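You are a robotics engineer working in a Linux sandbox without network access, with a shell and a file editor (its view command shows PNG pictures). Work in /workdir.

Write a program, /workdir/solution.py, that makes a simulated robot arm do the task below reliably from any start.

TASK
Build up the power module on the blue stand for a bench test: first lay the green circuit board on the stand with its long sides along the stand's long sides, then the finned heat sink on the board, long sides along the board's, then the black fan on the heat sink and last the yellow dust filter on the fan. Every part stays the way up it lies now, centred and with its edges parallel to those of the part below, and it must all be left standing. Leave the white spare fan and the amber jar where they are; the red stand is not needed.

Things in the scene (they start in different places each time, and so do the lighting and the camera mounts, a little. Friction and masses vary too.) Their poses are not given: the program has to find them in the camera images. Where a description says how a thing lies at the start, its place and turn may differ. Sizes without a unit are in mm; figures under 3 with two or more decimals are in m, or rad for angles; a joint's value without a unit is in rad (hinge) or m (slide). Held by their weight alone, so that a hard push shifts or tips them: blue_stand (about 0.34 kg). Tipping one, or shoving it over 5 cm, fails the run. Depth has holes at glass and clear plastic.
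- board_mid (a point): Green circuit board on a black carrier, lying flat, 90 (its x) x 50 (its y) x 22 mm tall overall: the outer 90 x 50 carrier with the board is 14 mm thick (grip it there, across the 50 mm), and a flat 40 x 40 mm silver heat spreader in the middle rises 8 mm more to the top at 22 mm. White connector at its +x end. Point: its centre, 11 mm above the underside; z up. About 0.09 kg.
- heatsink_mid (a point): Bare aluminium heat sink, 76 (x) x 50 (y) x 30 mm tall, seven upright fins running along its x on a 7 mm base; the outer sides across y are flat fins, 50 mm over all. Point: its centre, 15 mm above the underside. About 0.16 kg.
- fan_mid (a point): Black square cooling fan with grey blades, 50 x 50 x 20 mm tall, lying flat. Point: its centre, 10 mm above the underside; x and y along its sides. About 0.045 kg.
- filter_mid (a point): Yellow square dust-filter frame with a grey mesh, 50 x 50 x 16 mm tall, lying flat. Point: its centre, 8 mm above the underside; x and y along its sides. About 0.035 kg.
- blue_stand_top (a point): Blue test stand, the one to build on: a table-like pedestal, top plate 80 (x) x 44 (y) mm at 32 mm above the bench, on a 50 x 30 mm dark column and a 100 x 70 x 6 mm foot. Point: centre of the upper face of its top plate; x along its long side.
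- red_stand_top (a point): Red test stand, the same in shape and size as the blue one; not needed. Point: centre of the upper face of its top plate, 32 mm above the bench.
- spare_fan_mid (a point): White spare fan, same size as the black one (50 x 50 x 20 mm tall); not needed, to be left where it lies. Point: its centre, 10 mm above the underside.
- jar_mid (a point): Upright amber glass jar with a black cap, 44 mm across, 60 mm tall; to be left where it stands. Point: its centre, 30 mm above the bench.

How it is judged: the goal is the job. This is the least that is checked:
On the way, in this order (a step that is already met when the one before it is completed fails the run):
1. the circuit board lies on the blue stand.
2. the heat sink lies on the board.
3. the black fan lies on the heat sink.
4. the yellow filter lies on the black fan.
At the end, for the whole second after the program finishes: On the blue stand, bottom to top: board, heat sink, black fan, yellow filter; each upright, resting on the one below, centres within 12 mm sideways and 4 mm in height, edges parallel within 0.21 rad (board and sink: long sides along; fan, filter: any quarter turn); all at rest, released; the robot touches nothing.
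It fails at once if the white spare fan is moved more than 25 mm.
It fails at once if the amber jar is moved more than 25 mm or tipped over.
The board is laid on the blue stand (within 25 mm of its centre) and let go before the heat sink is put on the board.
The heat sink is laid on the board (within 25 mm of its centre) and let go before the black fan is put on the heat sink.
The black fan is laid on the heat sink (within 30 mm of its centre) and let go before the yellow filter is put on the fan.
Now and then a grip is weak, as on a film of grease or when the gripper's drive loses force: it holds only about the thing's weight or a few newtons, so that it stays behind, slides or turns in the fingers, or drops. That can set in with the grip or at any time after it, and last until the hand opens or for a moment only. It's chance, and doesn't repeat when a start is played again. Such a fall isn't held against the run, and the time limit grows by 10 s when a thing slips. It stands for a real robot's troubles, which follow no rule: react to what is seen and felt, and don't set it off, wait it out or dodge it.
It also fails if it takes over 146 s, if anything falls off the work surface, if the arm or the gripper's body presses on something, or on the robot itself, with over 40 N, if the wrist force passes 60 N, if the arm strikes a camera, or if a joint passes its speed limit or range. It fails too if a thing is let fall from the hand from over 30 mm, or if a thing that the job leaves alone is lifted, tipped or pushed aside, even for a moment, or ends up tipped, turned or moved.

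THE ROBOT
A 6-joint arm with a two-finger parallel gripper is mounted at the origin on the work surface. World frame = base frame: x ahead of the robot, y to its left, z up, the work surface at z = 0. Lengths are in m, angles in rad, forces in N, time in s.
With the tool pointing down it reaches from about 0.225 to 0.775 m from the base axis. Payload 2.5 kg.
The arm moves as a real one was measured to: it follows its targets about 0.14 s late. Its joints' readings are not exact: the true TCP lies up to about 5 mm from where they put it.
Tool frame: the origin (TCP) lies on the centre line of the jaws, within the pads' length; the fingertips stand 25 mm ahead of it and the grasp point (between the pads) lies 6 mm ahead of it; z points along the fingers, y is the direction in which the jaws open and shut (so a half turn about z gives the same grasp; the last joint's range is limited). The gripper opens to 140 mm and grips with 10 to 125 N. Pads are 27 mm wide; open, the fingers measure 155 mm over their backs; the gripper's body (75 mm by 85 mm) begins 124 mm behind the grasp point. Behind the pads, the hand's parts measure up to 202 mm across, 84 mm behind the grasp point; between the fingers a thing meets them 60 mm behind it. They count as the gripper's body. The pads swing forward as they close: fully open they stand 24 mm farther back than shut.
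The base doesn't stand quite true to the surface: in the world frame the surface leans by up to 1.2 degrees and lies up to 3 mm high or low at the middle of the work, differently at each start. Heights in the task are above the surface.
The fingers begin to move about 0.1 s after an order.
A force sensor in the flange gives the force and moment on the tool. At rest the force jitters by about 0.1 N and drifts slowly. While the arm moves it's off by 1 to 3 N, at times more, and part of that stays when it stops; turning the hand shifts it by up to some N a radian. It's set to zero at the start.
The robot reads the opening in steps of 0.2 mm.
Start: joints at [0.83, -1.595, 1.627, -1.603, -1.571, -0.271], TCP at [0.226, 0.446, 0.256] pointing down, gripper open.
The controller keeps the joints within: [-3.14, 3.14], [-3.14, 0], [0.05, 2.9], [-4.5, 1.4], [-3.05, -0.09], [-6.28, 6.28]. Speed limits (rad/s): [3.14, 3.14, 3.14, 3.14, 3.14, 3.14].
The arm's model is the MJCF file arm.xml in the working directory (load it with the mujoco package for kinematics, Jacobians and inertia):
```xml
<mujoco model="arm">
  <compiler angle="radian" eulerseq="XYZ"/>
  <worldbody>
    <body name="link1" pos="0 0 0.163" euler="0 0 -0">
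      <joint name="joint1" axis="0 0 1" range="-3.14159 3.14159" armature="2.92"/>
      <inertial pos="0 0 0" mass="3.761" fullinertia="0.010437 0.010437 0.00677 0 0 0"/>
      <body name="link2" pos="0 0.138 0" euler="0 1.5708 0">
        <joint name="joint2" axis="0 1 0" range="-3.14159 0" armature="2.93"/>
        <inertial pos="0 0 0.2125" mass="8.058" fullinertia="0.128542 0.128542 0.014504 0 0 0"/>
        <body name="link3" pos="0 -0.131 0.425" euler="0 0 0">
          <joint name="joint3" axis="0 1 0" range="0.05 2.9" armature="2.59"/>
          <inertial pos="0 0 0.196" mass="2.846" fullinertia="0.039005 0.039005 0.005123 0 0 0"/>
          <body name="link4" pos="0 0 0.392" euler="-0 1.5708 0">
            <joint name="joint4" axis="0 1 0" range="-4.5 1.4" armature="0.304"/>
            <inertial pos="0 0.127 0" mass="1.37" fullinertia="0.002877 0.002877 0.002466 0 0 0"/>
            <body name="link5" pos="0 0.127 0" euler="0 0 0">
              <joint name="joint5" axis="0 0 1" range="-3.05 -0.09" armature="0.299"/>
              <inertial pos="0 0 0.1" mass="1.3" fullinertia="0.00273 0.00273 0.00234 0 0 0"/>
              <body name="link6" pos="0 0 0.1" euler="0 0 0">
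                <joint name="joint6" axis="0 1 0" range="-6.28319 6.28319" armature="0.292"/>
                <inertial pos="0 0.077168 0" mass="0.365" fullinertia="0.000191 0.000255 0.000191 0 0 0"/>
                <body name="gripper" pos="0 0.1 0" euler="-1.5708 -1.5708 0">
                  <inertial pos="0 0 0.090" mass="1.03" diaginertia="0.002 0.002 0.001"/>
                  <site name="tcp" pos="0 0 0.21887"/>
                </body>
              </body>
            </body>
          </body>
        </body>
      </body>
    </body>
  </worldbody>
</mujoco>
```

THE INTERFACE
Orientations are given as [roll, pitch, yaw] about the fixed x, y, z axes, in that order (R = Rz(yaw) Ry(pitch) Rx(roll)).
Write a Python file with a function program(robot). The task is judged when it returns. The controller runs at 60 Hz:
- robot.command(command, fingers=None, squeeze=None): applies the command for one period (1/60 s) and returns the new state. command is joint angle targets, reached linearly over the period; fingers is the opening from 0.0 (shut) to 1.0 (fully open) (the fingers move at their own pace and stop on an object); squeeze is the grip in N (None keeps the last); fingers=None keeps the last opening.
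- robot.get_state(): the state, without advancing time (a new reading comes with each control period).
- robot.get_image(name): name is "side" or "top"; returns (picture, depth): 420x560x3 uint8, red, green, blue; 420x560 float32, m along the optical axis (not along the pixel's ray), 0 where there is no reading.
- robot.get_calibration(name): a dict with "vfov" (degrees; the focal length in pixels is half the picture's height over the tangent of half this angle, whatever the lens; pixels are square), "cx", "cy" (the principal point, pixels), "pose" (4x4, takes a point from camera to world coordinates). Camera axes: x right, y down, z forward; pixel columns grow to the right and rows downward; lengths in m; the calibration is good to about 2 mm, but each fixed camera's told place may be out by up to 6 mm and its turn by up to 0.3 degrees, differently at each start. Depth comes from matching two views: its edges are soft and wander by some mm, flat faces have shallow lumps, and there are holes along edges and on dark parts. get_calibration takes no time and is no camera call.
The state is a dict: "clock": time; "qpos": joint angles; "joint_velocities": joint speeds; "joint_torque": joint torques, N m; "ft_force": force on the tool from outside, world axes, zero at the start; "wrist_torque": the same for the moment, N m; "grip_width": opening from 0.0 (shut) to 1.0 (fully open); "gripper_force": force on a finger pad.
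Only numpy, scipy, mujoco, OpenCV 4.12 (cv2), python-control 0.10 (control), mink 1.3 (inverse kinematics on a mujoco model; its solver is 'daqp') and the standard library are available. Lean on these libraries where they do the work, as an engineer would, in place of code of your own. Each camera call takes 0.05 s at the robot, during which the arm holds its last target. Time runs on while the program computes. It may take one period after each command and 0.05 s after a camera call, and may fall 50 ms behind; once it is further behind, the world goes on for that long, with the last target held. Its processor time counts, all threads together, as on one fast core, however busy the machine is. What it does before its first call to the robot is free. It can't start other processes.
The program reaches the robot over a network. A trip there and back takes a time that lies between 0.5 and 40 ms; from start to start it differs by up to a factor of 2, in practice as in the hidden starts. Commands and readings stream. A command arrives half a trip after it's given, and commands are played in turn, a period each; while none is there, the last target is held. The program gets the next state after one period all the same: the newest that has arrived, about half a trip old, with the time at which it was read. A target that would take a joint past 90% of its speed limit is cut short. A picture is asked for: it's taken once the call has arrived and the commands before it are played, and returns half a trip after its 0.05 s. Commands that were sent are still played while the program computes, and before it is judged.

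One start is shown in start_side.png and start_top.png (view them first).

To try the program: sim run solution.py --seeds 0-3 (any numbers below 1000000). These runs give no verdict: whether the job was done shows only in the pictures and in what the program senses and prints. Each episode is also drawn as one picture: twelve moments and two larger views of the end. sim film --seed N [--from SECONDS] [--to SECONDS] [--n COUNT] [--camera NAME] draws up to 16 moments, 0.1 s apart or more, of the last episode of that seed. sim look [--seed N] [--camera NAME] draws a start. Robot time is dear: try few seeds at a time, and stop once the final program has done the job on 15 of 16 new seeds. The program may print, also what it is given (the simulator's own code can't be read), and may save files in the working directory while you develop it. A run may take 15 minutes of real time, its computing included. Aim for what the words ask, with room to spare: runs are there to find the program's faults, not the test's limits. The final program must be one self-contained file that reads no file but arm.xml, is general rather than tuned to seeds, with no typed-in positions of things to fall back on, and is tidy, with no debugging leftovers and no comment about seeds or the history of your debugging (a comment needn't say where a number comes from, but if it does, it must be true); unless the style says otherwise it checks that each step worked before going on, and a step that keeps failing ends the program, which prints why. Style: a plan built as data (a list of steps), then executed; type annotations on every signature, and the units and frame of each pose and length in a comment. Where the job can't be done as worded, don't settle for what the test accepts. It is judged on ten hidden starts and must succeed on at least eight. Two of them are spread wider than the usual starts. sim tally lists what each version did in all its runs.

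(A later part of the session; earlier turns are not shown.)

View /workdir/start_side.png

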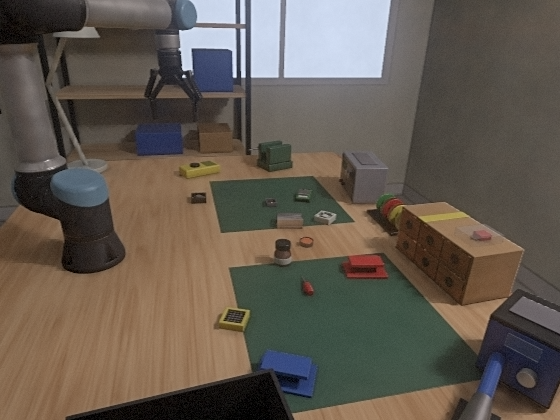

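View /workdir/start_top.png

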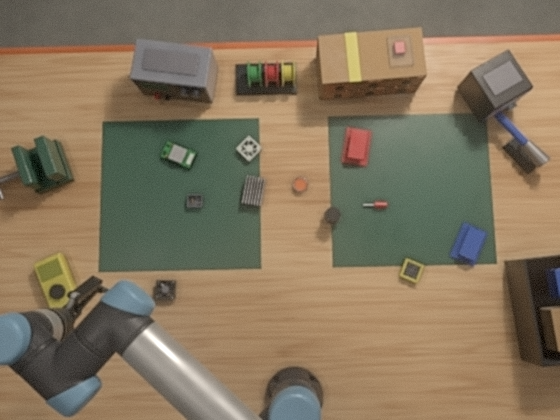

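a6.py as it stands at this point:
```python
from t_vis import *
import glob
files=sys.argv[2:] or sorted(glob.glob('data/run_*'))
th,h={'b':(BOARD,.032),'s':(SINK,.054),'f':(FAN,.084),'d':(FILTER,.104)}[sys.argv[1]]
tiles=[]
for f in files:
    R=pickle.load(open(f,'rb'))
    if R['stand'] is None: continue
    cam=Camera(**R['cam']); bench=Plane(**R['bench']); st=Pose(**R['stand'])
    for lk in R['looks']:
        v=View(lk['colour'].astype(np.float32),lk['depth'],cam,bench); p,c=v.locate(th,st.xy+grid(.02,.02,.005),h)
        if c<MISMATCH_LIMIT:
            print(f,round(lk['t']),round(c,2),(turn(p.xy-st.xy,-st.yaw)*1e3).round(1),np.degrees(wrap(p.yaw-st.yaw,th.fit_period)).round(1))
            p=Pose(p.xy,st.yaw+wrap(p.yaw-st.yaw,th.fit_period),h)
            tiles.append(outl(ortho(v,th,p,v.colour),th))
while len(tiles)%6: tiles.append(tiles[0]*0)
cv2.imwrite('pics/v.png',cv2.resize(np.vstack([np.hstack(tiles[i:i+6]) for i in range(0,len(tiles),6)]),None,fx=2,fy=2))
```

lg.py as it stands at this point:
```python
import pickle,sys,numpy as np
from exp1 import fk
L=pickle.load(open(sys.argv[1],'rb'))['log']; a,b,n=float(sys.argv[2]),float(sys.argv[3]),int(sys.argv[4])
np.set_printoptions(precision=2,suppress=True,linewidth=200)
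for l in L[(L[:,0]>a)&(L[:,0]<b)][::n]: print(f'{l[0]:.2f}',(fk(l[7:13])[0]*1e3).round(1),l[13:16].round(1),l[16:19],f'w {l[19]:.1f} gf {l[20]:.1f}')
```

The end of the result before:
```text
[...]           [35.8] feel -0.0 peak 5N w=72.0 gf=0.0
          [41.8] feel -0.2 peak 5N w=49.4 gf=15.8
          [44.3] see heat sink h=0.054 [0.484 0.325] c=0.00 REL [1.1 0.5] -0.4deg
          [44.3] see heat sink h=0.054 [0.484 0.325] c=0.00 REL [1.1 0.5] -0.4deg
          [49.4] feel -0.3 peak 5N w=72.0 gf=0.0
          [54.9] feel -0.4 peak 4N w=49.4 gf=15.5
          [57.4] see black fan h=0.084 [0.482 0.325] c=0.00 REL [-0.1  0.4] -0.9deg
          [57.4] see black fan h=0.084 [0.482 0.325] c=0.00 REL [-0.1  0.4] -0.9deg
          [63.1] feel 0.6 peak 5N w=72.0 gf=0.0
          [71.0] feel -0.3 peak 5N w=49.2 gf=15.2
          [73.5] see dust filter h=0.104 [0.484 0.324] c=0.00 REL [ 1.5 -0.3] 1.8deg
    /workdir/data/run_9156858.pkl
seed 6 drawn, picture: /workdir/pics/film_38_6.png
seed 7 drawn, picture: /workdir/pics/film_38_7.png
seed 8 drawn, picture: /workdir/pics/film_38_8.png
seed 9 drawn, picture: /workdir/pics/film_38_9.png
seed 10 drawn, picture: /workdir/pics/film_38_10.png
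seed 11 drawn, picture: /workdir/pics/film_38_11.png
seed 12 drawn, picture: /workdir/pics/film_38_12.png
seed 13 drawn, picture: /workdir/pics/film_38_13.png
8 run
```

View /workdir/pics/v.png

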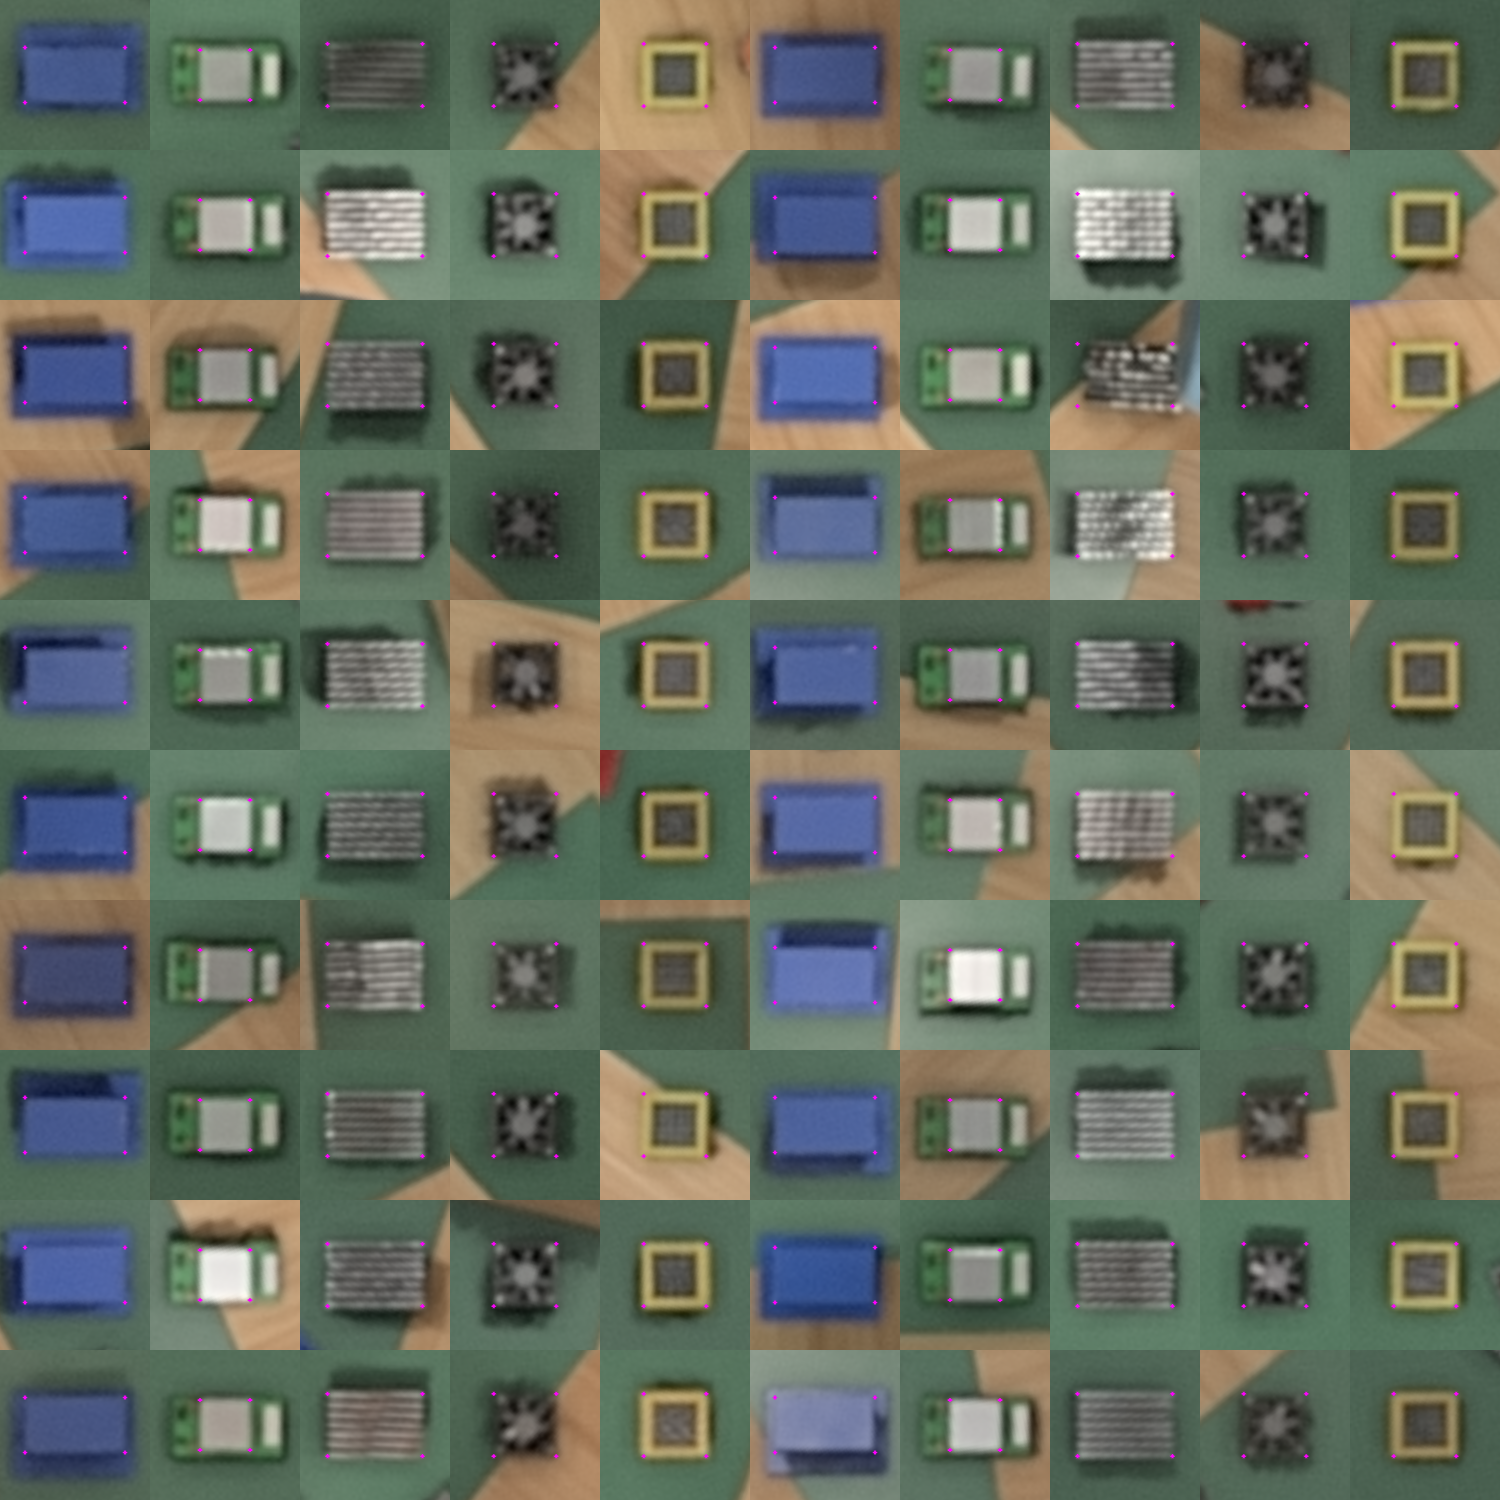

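```bash
cd /workdir; export OMP_NUM_THREADS=1 OPENBLAS_NUM_THREADS=1; python a6.py f >/dev/null; cat > a9.py <<'E'
import pickle,glob,sys,numpy as np,cv2
t=[]
for f in sys.argv[1:]:
    R=pickle.load(open(f,'rb')); a,b=(R['looks'][i]['colour'].astype(np.float32) for i in (0,-1))
    d=np.abs(a*np.median(b/(a+1))-b).max(2); t.append(np.clip(np.dstack([d*4]*3)+b[...,::-1]*.35,0,255).astype(np.uint8)[90:330,60:540])
    L=R['log']; hold=(L[:,19]>30)&(L[:,19]<51.5)
    hold=hold&np.roll(hold,12)&np.roll(hold,-4); weak=hold&(L[:,20]<10)
    if weak.any(): print(f,'weak',L[weak,0].min().round(2),L[weak,0].max().round(2),weak.sum(),L[weak,20].mean().round(1))
while len(t)%4: t.append(t[0]*0)
cv2.imwrite('pics/v2.png',np.vstack([np.hstack(t[i:i+4]) for i in range(0,len(t),4)]))
E
python a9.py $(ls data/run_* | tail -12); python lg.py data/run_9078232.pkl 64.2 66 4; python lg.py data/run_9150984.pkl 64.3 65.3 4
```

View /workdir/pics/v.png

View /workdir/pics/v2.png

```text
data/run_8720405.pkl weak 66.66 66.71 4 4.8
data/run_8727528.pkl weak 51.23 51.5 17 4.6
data/run_8751395.pkl weak 93.36 93.48 8 4.9
data/run_9065011.pkl weak 65.41 65.47 5 4.9
data/run_9078232.pkl weak 65.12 65.33 14 2.8
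data/run_9149053.pkl weak 26.28 26.78 31 7.3
data/run_9150984.pkl weak 64.79 64.96 11 2.0
64.22 [ 445.9 -442.4   15.5] [-2.5 -1.6 -0.4] [-0.05  0.09 -0.04] w 72.0 gf 0.0
64.28 [ 446.  -442.4   16.9] [-3.1 -1.7 -0.5] [-0.06  0.09 -0.05] w 72.0 gf 0.0
64.35 [ 446.  -442.5   17.8] [-2.9 -2.2 -0.2] [-0.07  0.09 -0.05] w 72.0 gf 0.0
64.42 [ 446.  -442.5   18.1] [-2.7 -2.  -0.5] [-0.07  0.09 -0.05] w 66.0 gf 0.0
64.48 [ 445.9 -442.5   18.2] [-3.7 -1.   3.8] [-0.03 -0.09 -0.02] w 49.8 gf 4.3
64.55 [ 446.  -442.5   18.4] [-2.6 -2.5  0.5] [-0.13  0.03 -0.04] w 49.2 gf 15.5
64.62 [ 446.  -442.5   18.4] [-2.5 -2.5  0.5] [-0.13  0.03 -0.05] w 49.2 gf 15.5
64.68 [ 446.  -442.5   18.4] [-2.8 -2.4  0.3] [-0.12  0.04 -0.04] w 49.2 gf 15.5
64.75 [ 445.9 -442.4   18.7] [-2.9 -2.2 -1.4] [-0.06  0.1  -0.04] w 49.2 gf 15.4
64.82 [ 445.8 -442.2   20.9] [-2.8 -2.3 -2.1] [-0.07  0.11 -0.05] w 49.2 gf 15.4
64.88 [ 445.7 -442.1   26.6] [-2.6 -1.  -2.3] [-0.05  0.1  -0.04] w 49.2 gf 15.4
64.95 [ 445.8 -442.2   35.9] [-2.6 -2.4 -0.9] [-0.07  0.11 -0.04] w 49.2 gf 15.4
65.02 [ 446.  -442.4   47.1] [-2.5 -1.2 -0.5] [-0.06  0.08 -0.05] w 49.2 gf 15.4
65.08 [ 446.1 -442.6   57.9] [-3.3 -1.4 -0.3] [-0.06  0.09 -0.04] w 49.2 gf 15.5
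65.15 [ 446.2 -442.7   65.9] [-2.5 -2.1  0.6] [-0.06  0.09 -0.05] w 49.8 gf 3.2
65.22 [ 446.2 -442.7   70.2] [-2.9 -1.8  0.4] [-0.06  0.09 -0.04] w 49.8 gf 2.6
65.28 [ 446.  -442.5   71.9] [-2.5 -1.7  0.1] [-0.06  0.09 -0.04] w 49.8 gf 2.3
65.35 [ 445.8 -442.4   72.4] [-2.9 -1.9 -0.3] [-0.06  0.09 -0.05] w 49.0 gf 0.0
65.42 [ 445.3 -442.1   72.6] [-2.7 -2.1 -0.3] [-0.08  0.06 -0.04] w 25.1 gf 0.0
65.48 [ 444.3 -441.5   72.7] [-2.1 -2.1 -0.2] [-0.08  0.07 -0.04] w 1.5 gf 0.0
65.55 [ 442.5 -440.5   72.7] [-2.2 -2.4 -0.4] [-0.07  0.08 -0.03] w 0.0 gf 0.0
65.62 [ 440.3 -439.3   72.7] [-2.5 -2.6 -0.3] [-0.08  0.08 -0.04] w 0.0 gf 0.0
65.68 [ 438.  -438.    72.7] [-3.1 -1.9 -0.3] [-0.07  0.11 -0.05] w 0.0 gf 0.0
65.75 [ 436.1 -437.    72.8] [-2.9 -1.8 -0.3] [-0.04  0.12 -0.05] w 0.0 gf 0.0
65.82 [ 434.9 -436.4   72.8] [-2.8 -1.9 -0.2] [-0.04  0.12 -0.03] w 0.0 gf 0.0
65.88 [ 434.3 -435.9   73.2] [-2.5 -1.6 -1.2] [-0.04  0.11 -0.04] w 0.0 gf 0.0
65.95 [ 434.  -435.7   76. ] [-3.3 -1.8 -2.2] [-0.06  0.09 -0.05] w 0.0 gf 0.0
64.31 [ 541.6 -191.    22.3] [-0.3  0.4 -0.4] [-0.   -0.01 -0.01] w 72.0 gf 0.0
64.38 [ 541.7 -191.    23.2] [-0.6  0.6 -0.1] [-0.02 -0.02 -0.02] w 72.0 gf 0.0
64.44 [ 541.7 -191.    23.5] [-0.5  0.3 -0.1] [-0.02 -0.04 -0.01] w 66.0 gf 0.0
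64.51 [ 541.6 -191.    23.6] [-0.5  0.4  2.2] [-0.32 -0.48 -0.  ] w 49.8 gf 2.8
64.58 [ 541.7 -191.    23.8] [-0.5  0.2  1.5] [-0.08 -0.11 -0.  ] w 49.2 gf 15.7
64.64 [ 541.7 -191.    23.8] [0.1 0.3 0.9] [-0.09 -0.12 -0.  ] w 49.2 gf 15.7
64.71 [ 541.7 -191.    23.8] [-0.3  0.1  1. ] [-0.06 -0.09 -0.01] w 49.2 gf 15.6
64.78 [ 541.5 -190.9   24.1] [-0.4  0.4 -1. ] [-0.02 -0.03 -0.  ] w 49.4 gf 11.7
64.84 [ 541.4 -190.8   26.3] [-0.   0.4 -2. ] [-0.01 -0.03  0.01] w 50.0 gf 1.7
64.91 [ 541.3 -190.8   32.2] [ 0.2  0.1 -1.6] [-0.02 -0.04  0.01] w 50.0 gf 1.3
64.97 [ 541.4 -190.9   41.6] [ 0.1 -0.2 -0.9] [ 0.   -0.02 -0.02] w 47.5 gf 0.0
65.04 [ 541.6 -191.    53. ] [-0.2  0.3 -0.9] [ 0.01 -0.02  0.  ] w 24.3 gf 0.0
65.11 [ 541.8 -191.1   64. ] [-0.3 -0.   1.2] [-0.01 -0.03 -0.01] w 1.3 gf 0.0
65.17 [ 542.  -191.2   72.3] [-0.8  0.2  1.1] [ 0.01 -0.02 -0.  ] w 0.0 gf 0.0
65.24 [ 541.9 -191.1   76.8] [-0.   0.1  0.8] [-0.01 -0.01  0.01] w 0.0 gf 0.0
```

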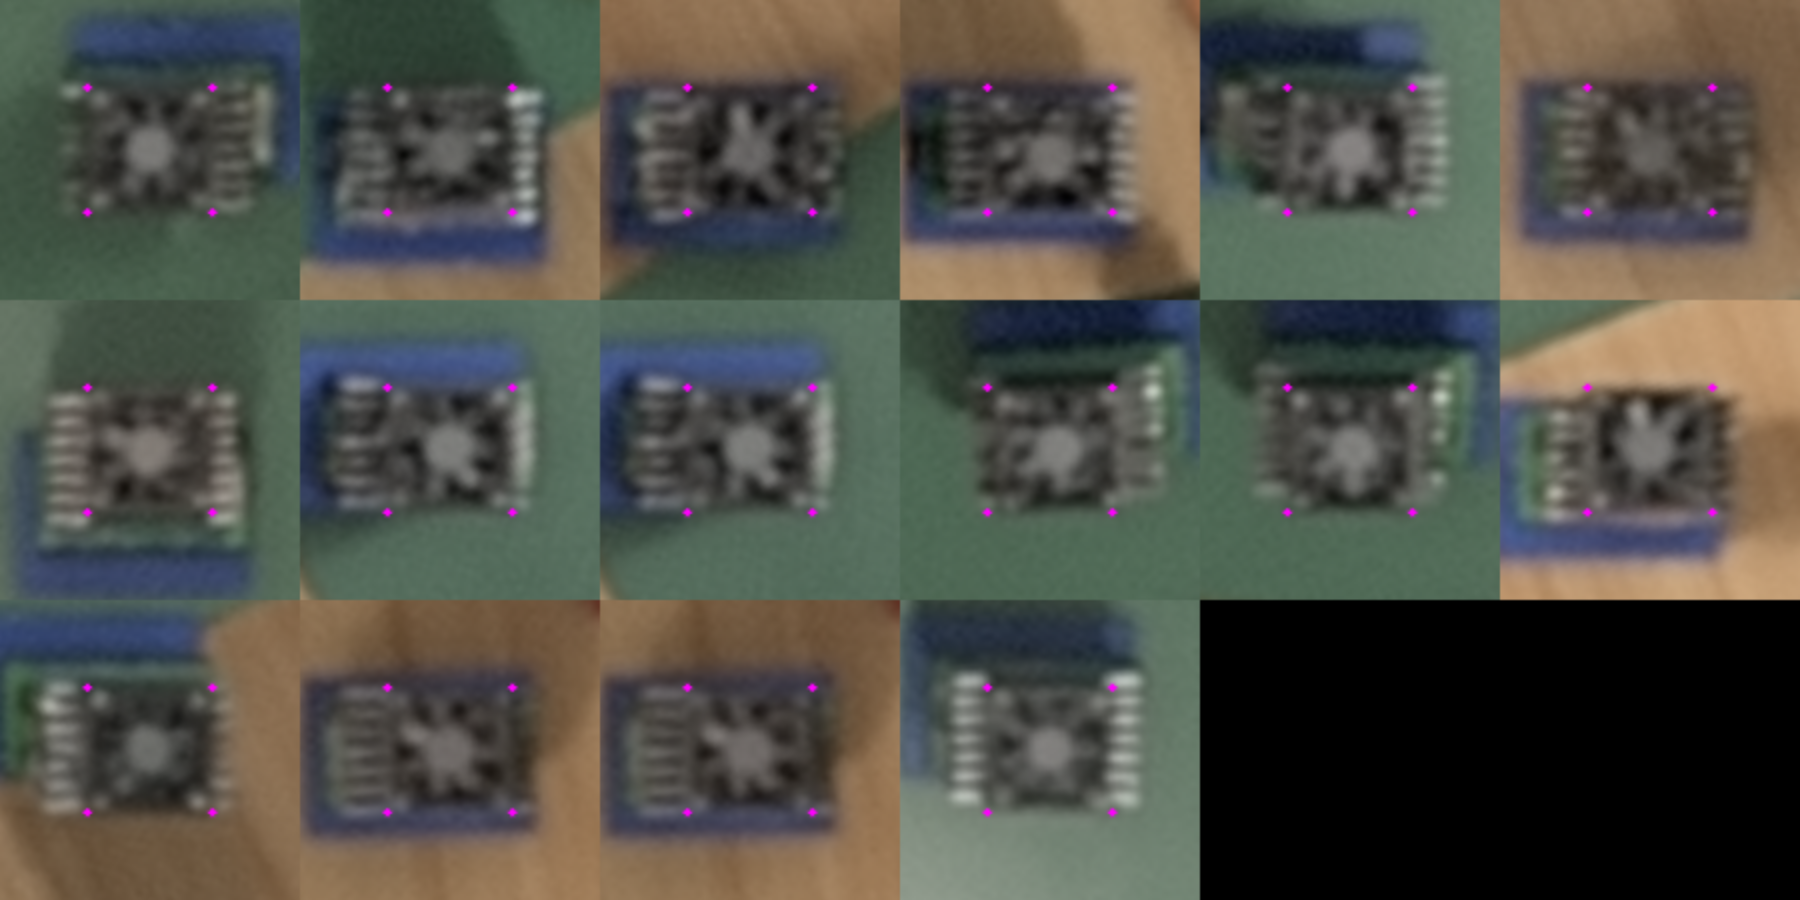

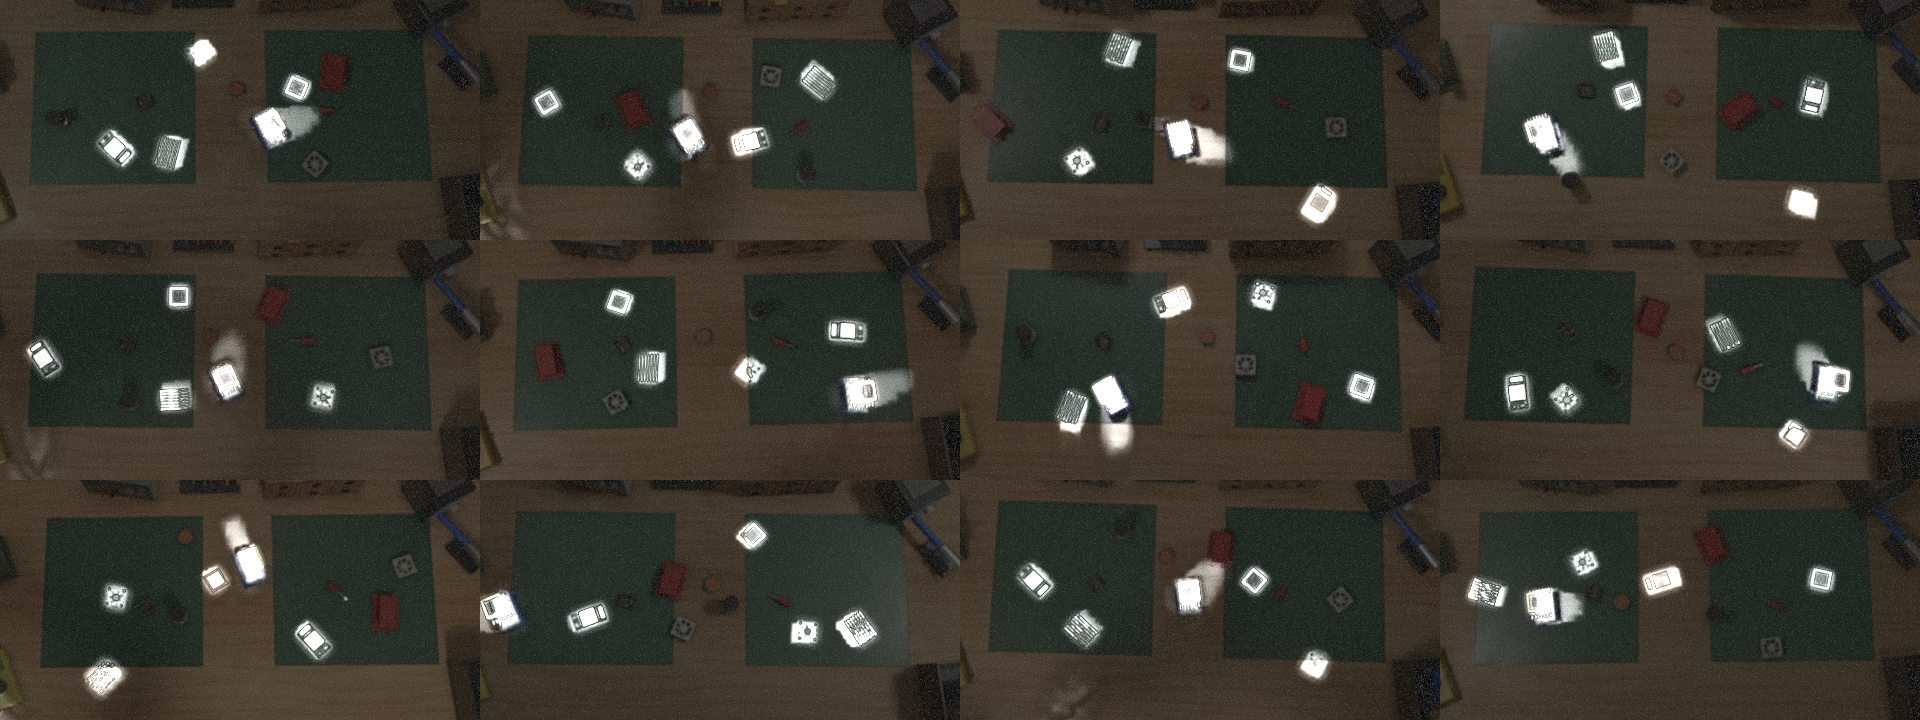

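```bash
cd /workdir; cat > inject.py <<'E'

# ======== fault injection: let the part go once at some distance from the stand
_place=Job.place; _send=Arm.send; INJ=dict(on=None,done=set(),k=0)
rng=np.random.default_rng(time.time_ns()%100000)
VICTIMS=[t.name for t in (BOARD,SINK,FAN,FILTER)]; VICTIMS=list(rng.choice(VICTIMS,2,replace=False))
def place(s,part,*a):
    if part.name in VICTIMS and part.name not in INJ['done']: INJ['done'].add(part.name); INJ['on']=(s.stand.xy,rng.uniform(.02,.14),part.name)
    try: _place(s,part,*a)
    finally: INJ['on']=None
def send(s,q):
    _send(s,q)
    if INJ['on'] and np.linalg.norm(s.pose(s.state['qpos'])[0][:2]-INJ['on'][0])<INJ['on'][1]+.02:
        ev(f"INJECT {INJ['on'][2]} at {INJ['on'][1]:.3f}"); INJ['on']=None; s.fingers(.052); INJ['k']=14
    elif INJ['k']:
        INJ['k']-=1
        if not INJ['k']: s.fingers(0.)
Job.place=place; Arm.send=send
E
cat dev.py inject.py > inj.py; sim run inj.py --seeds 14-17 > out2.txt; grep -v "feel" out2.txt | uniq -f1
```

```text
seed 14: ran (96.27 s, 3.26 s of it while the program computed)
  peaks (forces smoothed over 0.04 s; joint_speed as a share of its limit): {'wrist_N': 7.04, 'joint_speed': 0.62}
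  printed:
      8.3 s  done: calibrate the camera
          [8.3] see blue stand h=0.000 [0.602 0.337] c=0.02
     16.2 s  done: survey the stand
          [16.2] see circuit board h=0.000 [0.341 0.273] c=0.02
          [16.2] see blue stand h=0.000 [0.602 0.337] c=0.02
     22.4 s  could not lay the circuit board on the blue stand: the circuit board slipped out of the hand
          [24.6] see circuit board h=0.000 [0.343 0.273] c=0.03
          [24.6] see blue stand h=0.000 [0.602 0.337] c=0.01
          [37.7] see circuit board h=0.032 [0.602 0.337] c=0.07 REL [-0.3 -0.4] 1.0deg
     37.7 s  done: lay the circuit board on the blue stand
          [37.7] see heat sink h=0.000 [ 0.413 -0.455] c=0.02
          [37.7] see circuit board h=0.032 [0.602 0.337] c=0.07 REL [-0.3 -0.4] 1.0deg
          [56.8] see heat sink h=0.054 [0.599 0.336] c=0.00 REL [-3.1  0.1] 0.2deg
     56.8 s  done: lay the heat sink on the circuit board
          [56.8] see black fan h=0.000 [ 0.497 -0.187] c=0.00
          [56.8] see heat sink h=0.054 [0.599 0.336] c=0.00 REL [-3.1  0.1] 0.2deg
          [72.4] see black fan h=0.084 [0.6   0.336] c=0.00 REL [-1.8 -0.4] 3.0deg
     72.4 s  done: lay the black fan on the heat sink
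          [72.4] see dust filter h=0.000 [0.637 0.145] c=0.00
          [72.4] see black fan h=0.084 [0.6   0.336] c=0.00 REL [-1.8 -0.4] 3.0deg
          [79.2] INJECT dust filter at 0.104
     80.0 s  could not lay the dust filter on the black fan: the dust filter slipped out of the hand
          [82.2] see dust filter h=0.000 [0.602 0.253] c=0.01
          [82.2] see black fan h=0.084 [0.6   0.336] c=0.00 REL [-2.1 -0.1] 0.9deg
          [94.7] see dust filter h=0.104 [0.602 0.336] c=0.01 REL [-0.3 -1.2] -1.1deg
     94.7 s  done: lay the dust filter on the black fan
    /workdir/data/run_9288963.pkl
seed 15: ran (57.05 s, 2.73 s of it while the program computed)
  peaks (forces smoothed over 0.04 s; joint_speed as a share of its limit): {'wrist_N': 8.6, 'joint_speed': 0.62}
  printed:
      8.2 s  done: calibrate the camera
          [8.2] see blue stand h=0.000 [0.449 0.039] c=0.02
     16.7 s  done: survey the stand
          [16.7] see circuit board h=0.000 [0.581 0.1  ] c=0.05
          [16.7] see blue stand h=0.000 [0.45  0.039] c=0.01
          [29.5] see circuit board h=0.032 [0.452 0.038] c=0.10 REL [ 1.6 -1.3] -0.0deg
     29.5 s  done: lay the circuit board on the blue stand
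          [29.5] see heat sink h=0.000 [ 0.659 -0.143] c=0.09
          [29.5] see circuit board h=0.032 [0.452 0.038] c=0.10 REL [ 1.6 -1.3] -0.0deg
          [44.9] see heat sink h=0.054 [0.45  0.038] c=0.02 REL [-0.2 -0.8] 0.0deg
     44.9 s  done: lay the heat sink on the circuit board
          [44.9] see black fan h=0.000 [0.463 0.187] c=0.00
          [44.9] see heat sink h=0.054 [0.45  0.038] c=0.02 REL [-0.2 -0.8] 0.0deg
          [52.0] INJECT black fan at 0.042
     52.5 s  could not lay the black fan on the heat sink: the black fan slipped out of the hand
          [54.9] see black fan h=0.000 [ 0.621 -0.616] c=0.28
     54.9 s  could not lay the black fan on the heat sink: the black fan is not seen lying flat
          [54.9] see black fan h=0.000 [ 0.621 -0.616] c=0.28
     54.9 s  could not lay the black fan on the heat sink: the black fan is not seen lying flat
          [54.9] see black fan h=0.000 [ 0.621 -0.616] c=0.28
     54.9 s  could not lay the black fan on the heat sink: the black fan is not seen lying flat
          [54.9] see black fan h=0.000 [ 0.621 -0.616] c=0.28
     54.9 s  could not lay the black fan on the heat sink: the black fan is not seen lying flat
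    Giving up: failed 5 times to lay the black fan on the heat sink.
    /workdir/data/run_9260622.pkl
seed 16: ran (98.23 s, 3.29 s of it while the program computed)
  peaks (forces smoothed over 0.04 s; joint_speed as a share of its limit): {'wrist_N': 6.77, 'joint_speed': 0.63}
  printed:
      8.3 s  done: calibrate the camera
          [8.3] see blue stand h=0.000 [ 0.386 -0.26 ] c=0.01
     15.4 s  done: survey the stand
          [15.4] see circuit board h=0.000 [ 0.464 -0.424] c=0.02
          [15.4] see blue stand h=0.000 [ 0.386 -0.26 ] c=0.01
          [21.5] INJECT circuit board at 0.138
     22.1 s  could not lay the circuit board on the blue stand: the circuit board slipped out of the hand
          [25.2] see circuit board h=0.000 [ 0.386 -0.361] c=0.02
          [25.2] see blue stand h=0.000 [ 0.386 -0.26 ] c=0.02
          [25.2] grasp Grasp(yaw=0.0, shift=0.0, span=np.float64(0.05), opening=np.float64(0.07200000000000001)) gap 14
          [39.6] see circuit board h=0.032 [ 0.387 -0.262] c=0.09 REL [-1.   1.4] 0.7deg
     39.6 s  done: lay the circuit board on the blue stand
          [39.6] see heat sink h=0.000 [0.428 0.31 ] c=0.00
          [39.6] see circuit board h=0.032 [ 0.387 -0.262] c=0.09 REL [-1.   1.4] 0.7deg
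          [39.6] grasp Grasp(yaw=0.0, shift=0.0, span=np.float64(0.05), opening=np.float64(0.07200000000000001)) gap 15
          [56.3] see heat sink h=0.054 [ 0.389 -0.261] c=0.00 REL [-2.8  0.3] -0.2deg
     56.3 s  done: lay the heat sink on the circuit board
          [56.3] see black fan h=0.000 [0.593 0.178] c=0.00
          [56.3] see heat sink h=0.054 [ 0.389 -0.261] c=0.00 REL [-2.8  0.3] -0.2deg
          [64.7] INJECT black fan at 0.079
     65.5 s  could not lay the black fan on the heat sink: the black fan slipped out of the hand
          [68.4] see black fan h=0.000 [ 0.388 -0.107] c=0.00
          [68.4] see heat sink h=0.054 [ 0.389 -0.262] c=0.00 REL [-2.9  1.2] 1.6deg
          [82.5] see black fan h=0.084 [ 0.385 -0.261] c=0.00 REL [0.8 0.7] 2.2deg
     82.5 s  done: lay the black fan on the heat sink
          [82.5] see dust filter h=0.000 [ 0.649 -0.081] c=0.02
          [82.5] see black fan h=0.084 [ 0.385 -0.261] c=0.00 REL [0.8 0.7] 2.2deg
          [96.6] see dust filter h=0.104 [ 0.388 -0.259] c=0.00 REL [-2.1 -2. ] -0.3deg
     96.6 s  done: lay the dust filter on the black fan
    /workdir/data/run_9291275.pkl
seed 17: ran (96.89 s, 3.42 s of it while the program computed)
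  peaks (forces smoothed over 0.04 s; joint_speed as a share of its limit): {'wrist_N': 6.86, 'joint_speed': 0.62}
  printed:
      8.4 s  done: calibrate the camera
          [8.4] see blue stand h=0.000 [0.644 0.163] c=0.00
     16.2 s  done: survey the stand
          [16.2] see circuit board h=0.000 [ 0.288 -0.34 ] c=0.04
          [16.2] see blue stand h=0.000 [0.644 0.163] c=0.00
          [24.6] INJECT circuit board at 0.119
     25.4 s  could not lay the circuit board on the blue stand: the circuit board slipped out of the hand
          [27.9] see circuit board h=0.000 [0.579 0.119] c=0.04
          [27.9] see blue stand h=0.000 [0.643 0.163] c=0.00
          [27.9] grasp Grasp(yaw=0.0, shift=0.0, span=np.float64(0.05), opening=np.float64(0.062)) gap 3
          [40.8] see circuit board h=0.032 [0.642 0.163] c=0.03 REL [1.7 0.2] -0.1deg
     40.8 s  done: lay the circuit board on the blue stand
          [40.8] see heat sink h=0.000 [0.473 0.374] c=0.01
          [40.8] see circuit board h=0.032 [0.642 0.163] c=0.03 REL [1.7 0.2] -0.1deg
          [56.3] see heat sink h=0.054 [0.641 0.163] c=0.00 REL [2.6 0.2] 0.5deg
     56.3 s  done: lay the heat sink on the circuit board
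          [56.3] see black fan h=0.084 [0.637 0.158] c=0.33 REL [4.9 7.1] 0.0deg
          [56.3] see black fan h=0.000 [ 0.688 -0.105] c=0.02
          [56.3] see heat sink h=0.054 [0.641 0.163] c=0.00 REL [2.6 0.2] 0.5deg
          [71.4] see black fan h=0.084 [0.644 0.162] c=0.00 REL [-0.6  0.8] -1.1deg
     71.4 s  done: lay the black fan on the heat sink
          [71.4] see dust filter h=0.000 [ 0.481 -0.114] c=0.01
          [71.4] see black fan h=0.084 [0.644 0.162] c=0.00 REL [-0.6  0.8] -1.1deg
     78.4 s  could not lay the dust filter on the black fan: the dust filter slipped out of the hand
          [81.2] see dust filter h=0.000 [ 0.483 -0.114] c=0.01
          [81.2] see black fan h=0.084 [0.644 0.162] c=0.00 REL [-0.7  0.9] -1.0deg
          [95.3] see dust filter h=0.104 [0.643 0.163] c=0.01 REL [ 0.8 -0.3] 0.5deg
     95.3 s  done: lay the dust filter on the black fan
    /workdir/data/run_9290053.pkl
seed 14 drawn, picture: /workdir/pics/film_42_14.png
seed 15 drawn, picture: /workdir/pics/film_42_15.png
seed 16 drawn, picture: /workdir/pics/film_42_16.png
seed 17 drawn, picture: /workdir/pics/film_42_17.png
4 run
```

```bash
cd /workdir; sim film --seed 15 --from 51.9 --to 53 --n 12; python - <<'E'
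import pickle,numpy as np,cv2
R=pickle.load(open('data/run_9260622.pkl','rb')); c=R['looks'][-1]['colour'].astype(np.uint8)[170:290,215:335,::-1]; d=R['looks'][-1]['depth'][170:290,215:335]
cv2.imwrite('pics/v.png',cv2.resize(np.hstack([c,cv2.applyColorMap(np.clip((np.median(d)-d+.01)/.11*255,0,255).astype(np.uint8),cv2.COLORMAP_TURBO)]),None,fx=6,fy=6,interpolation=cv2.INTER_CUBIC))
E
ls -t pics | head -3
```

View /workdir/pics/film_42_15.png

View /workdir/pics/v.png

```text
picture: /workdir/pics/part_0_15.png
v.png
part_0_15.png
film_42_17.png
```

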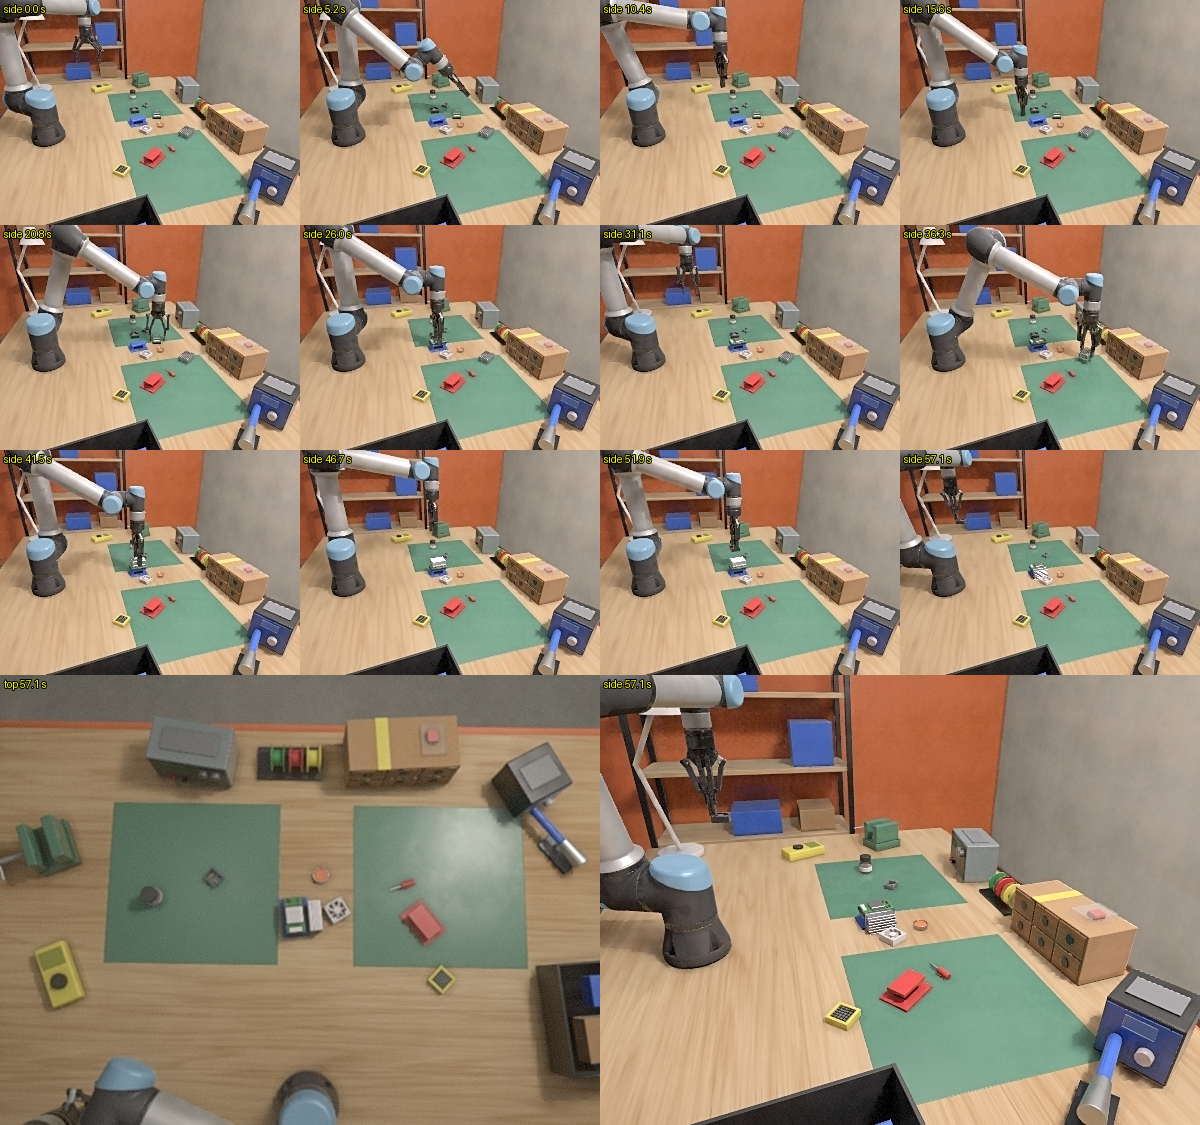

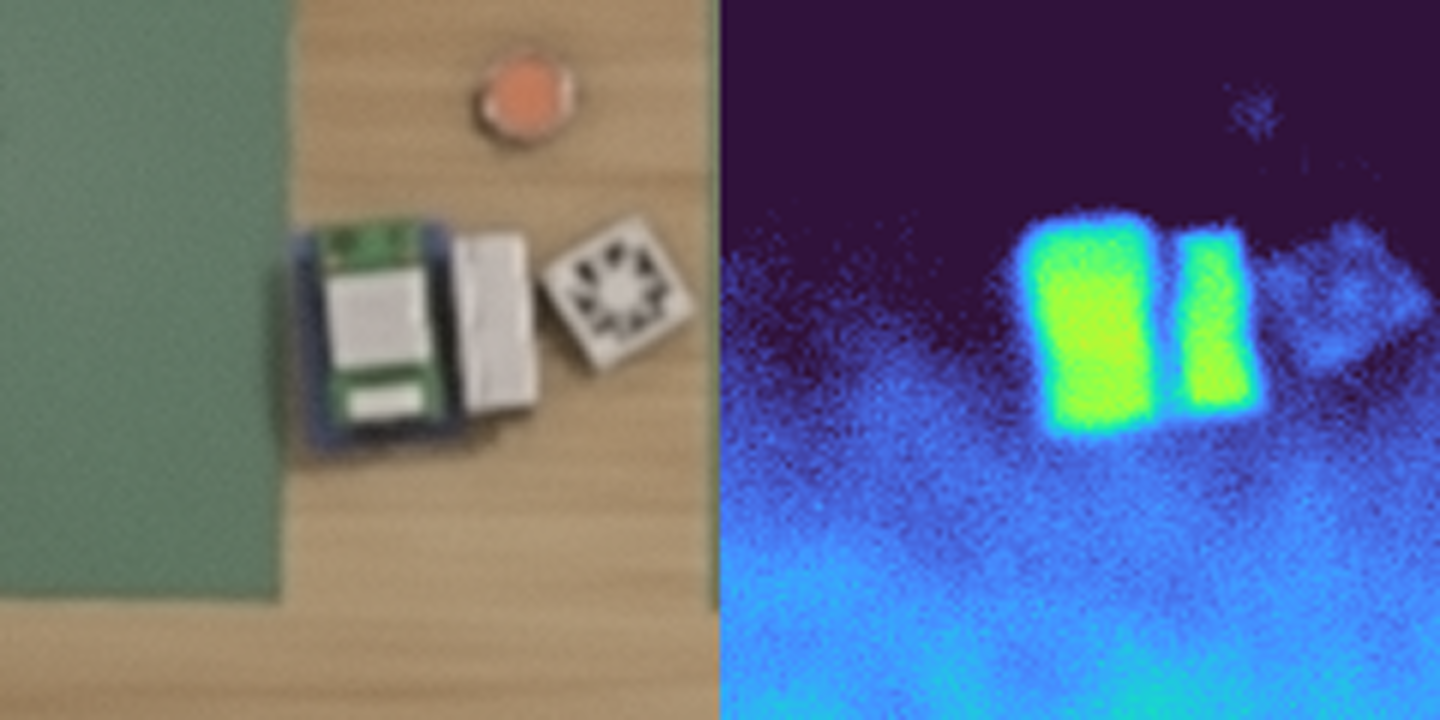

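```bash
cd /workdir; python lg.py data/run_9260622.pkl 51.9 53.2 3;python lg.py data/run_9260622.pkl 54 55 30
```

View /workdir/pics/part_0_15.png

```text
51.91 [450.4 112.5 131.2] [ 0.6 -1.4  0.3] [ 0.01  0.08 -0.04] w 49.4 gf 15.2
51.96 [449.5  94.8 130.9] [ 0.2 -1.4  0.2] [-0.11  0.07 -0.03] w 49.4 gf 15.2
52.01 [449.2  78.5 130.7] [ 0.7 -3.6  0.2] [-0.41  0.03 -0.03] w 49.4 gf 15.2
52.06 [449.2  65.5 130.5] [ 0.2 -2.9 -0.3] [-0.21  0.04 -0.03] w 49.4 gf 15.2
52.11 [449.5  55.2 130.4] [ 0.6 -2.7 -0.1] [-0.25 -0.   -0.01] w 51.9 gf 0.2
52.16 [449.6  47.7 130.2] [ 0.4 -2.7 -0.1] [-0.22  0.01 -0.05] w 51.9 gf 0.0
52.21 [449.7  43.1 130.1] [ 1.  -0.9 -0.2] [ 0.16 -0.17 -0.03] w 51.9 gf 0.3
52.26 [449.8  40.7 130.1] [ 0.4 -1.2 -0.4] [-0.1   0.02 -0.01] w 51.9 gf 0.0
52.31 [449.8  39.4 129.9] [ 0.5 -0.5  0.8] [ 0.15  0.03 -0.01] w 51.9 gf 0.3
52.36 [449.9  38.9 129.6] [0.3 0.6 0.7] [ 0.38  0.04 -0.02] w 42.2 gf 0.4
52.41 [449.8  38.6 128.8] [ 0.6 -0.4  0.7] [ 0.08  0.03 -0.02] w 29.8 gf 0.0
52.46 [449.8  38.4 127.9] [ 0.5 -0.7  0.5] [ 0.01  0.01 -0.02] w 17.1 gf 0.0
52.51 [449.8  38.4 126.9] [ 0.3 -8.4  0.4] [-1.49 -0.02 -0.02] w 4.6 gf 1.1
52.56 [449.8  38.3 126.3] [ 0.4 -0.4  0.4] [-0.    0.01 -0.03] w 3.0 gf 15.7
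52.61 [449.7  38.3 126. ] [ 0.2 -1.1  0.5] [-0.11 -0.   -0.02] w 3.0 gf 15.2
52.66 [449.6  38.3 126.5] [ 0.2 -1.1 -0.4] [-0.03  0.01 -0.03] w 3.0 gf 15.6
52.71 [449.6  38.4 128.6] [ 0.9 -0.9 -1. ] [-0.02  0.01 -0.03] w 3.0 gf 15.5
52.76 [449.5  38.4 133. ] [ 0.6 -0.6 -1.9] [ 0.02  0.03 -0.04] w 3.0 gf 15.9
52.81 [449.5  38.4 139.9] [ 0.6 -1.3 -1.4] [-0.01  0.03 -0.05] w 2.7 gf 14.6
52.86 [449.7  38.4 149.1] [ 0.  -1.2 -2. ] [ 0.01  0.03 -0.03] w 2.7 gf 14.6
52.91 [449.9  38.3 159.6] [ 0.5 -0.6 -1. ] [ 0.01  0.02 -0.03] w 2.7 gf 14.6
52.96 [450.1  38.3 170.4] [ 1.4 -0.8  0.6] [ 0.01  0.02 -0.03] w 2.7 gf 14.6
53.01 [450.2  38.2 180.3] [ 1.1 -0.4  1.1] [ 0.    0.04 -0.03] w 2.7 gf 14.6
53.06 [450.3  38.2 188.3] [ 0.1 -1.5  1.6] [ 0.04  0.02 -0.04] w 2.7 gf 14.6
53.11 [450.3  38.2 193.8] [ 0.1 -1.3  1.4] [ 0.03  0.01 -0.02] w 2.7 gf 14.6
53.16 [450.2  38.3 197. ] [-0.1 -0.7  0.3] [ 0.    0.01 -0.02] w 2.7 gf 14.6
54.01 [217.1 372.4 233.8] [-1.8  4.3 -1.1] [0.39 0.04 0.  ] w 2.7 gf 14.6
54.51 [ 32.1 419.9 249.9] [-1.6  0.2 -0.4] [0.02 0.11 0.02] w 2.7 gf 14.6
```

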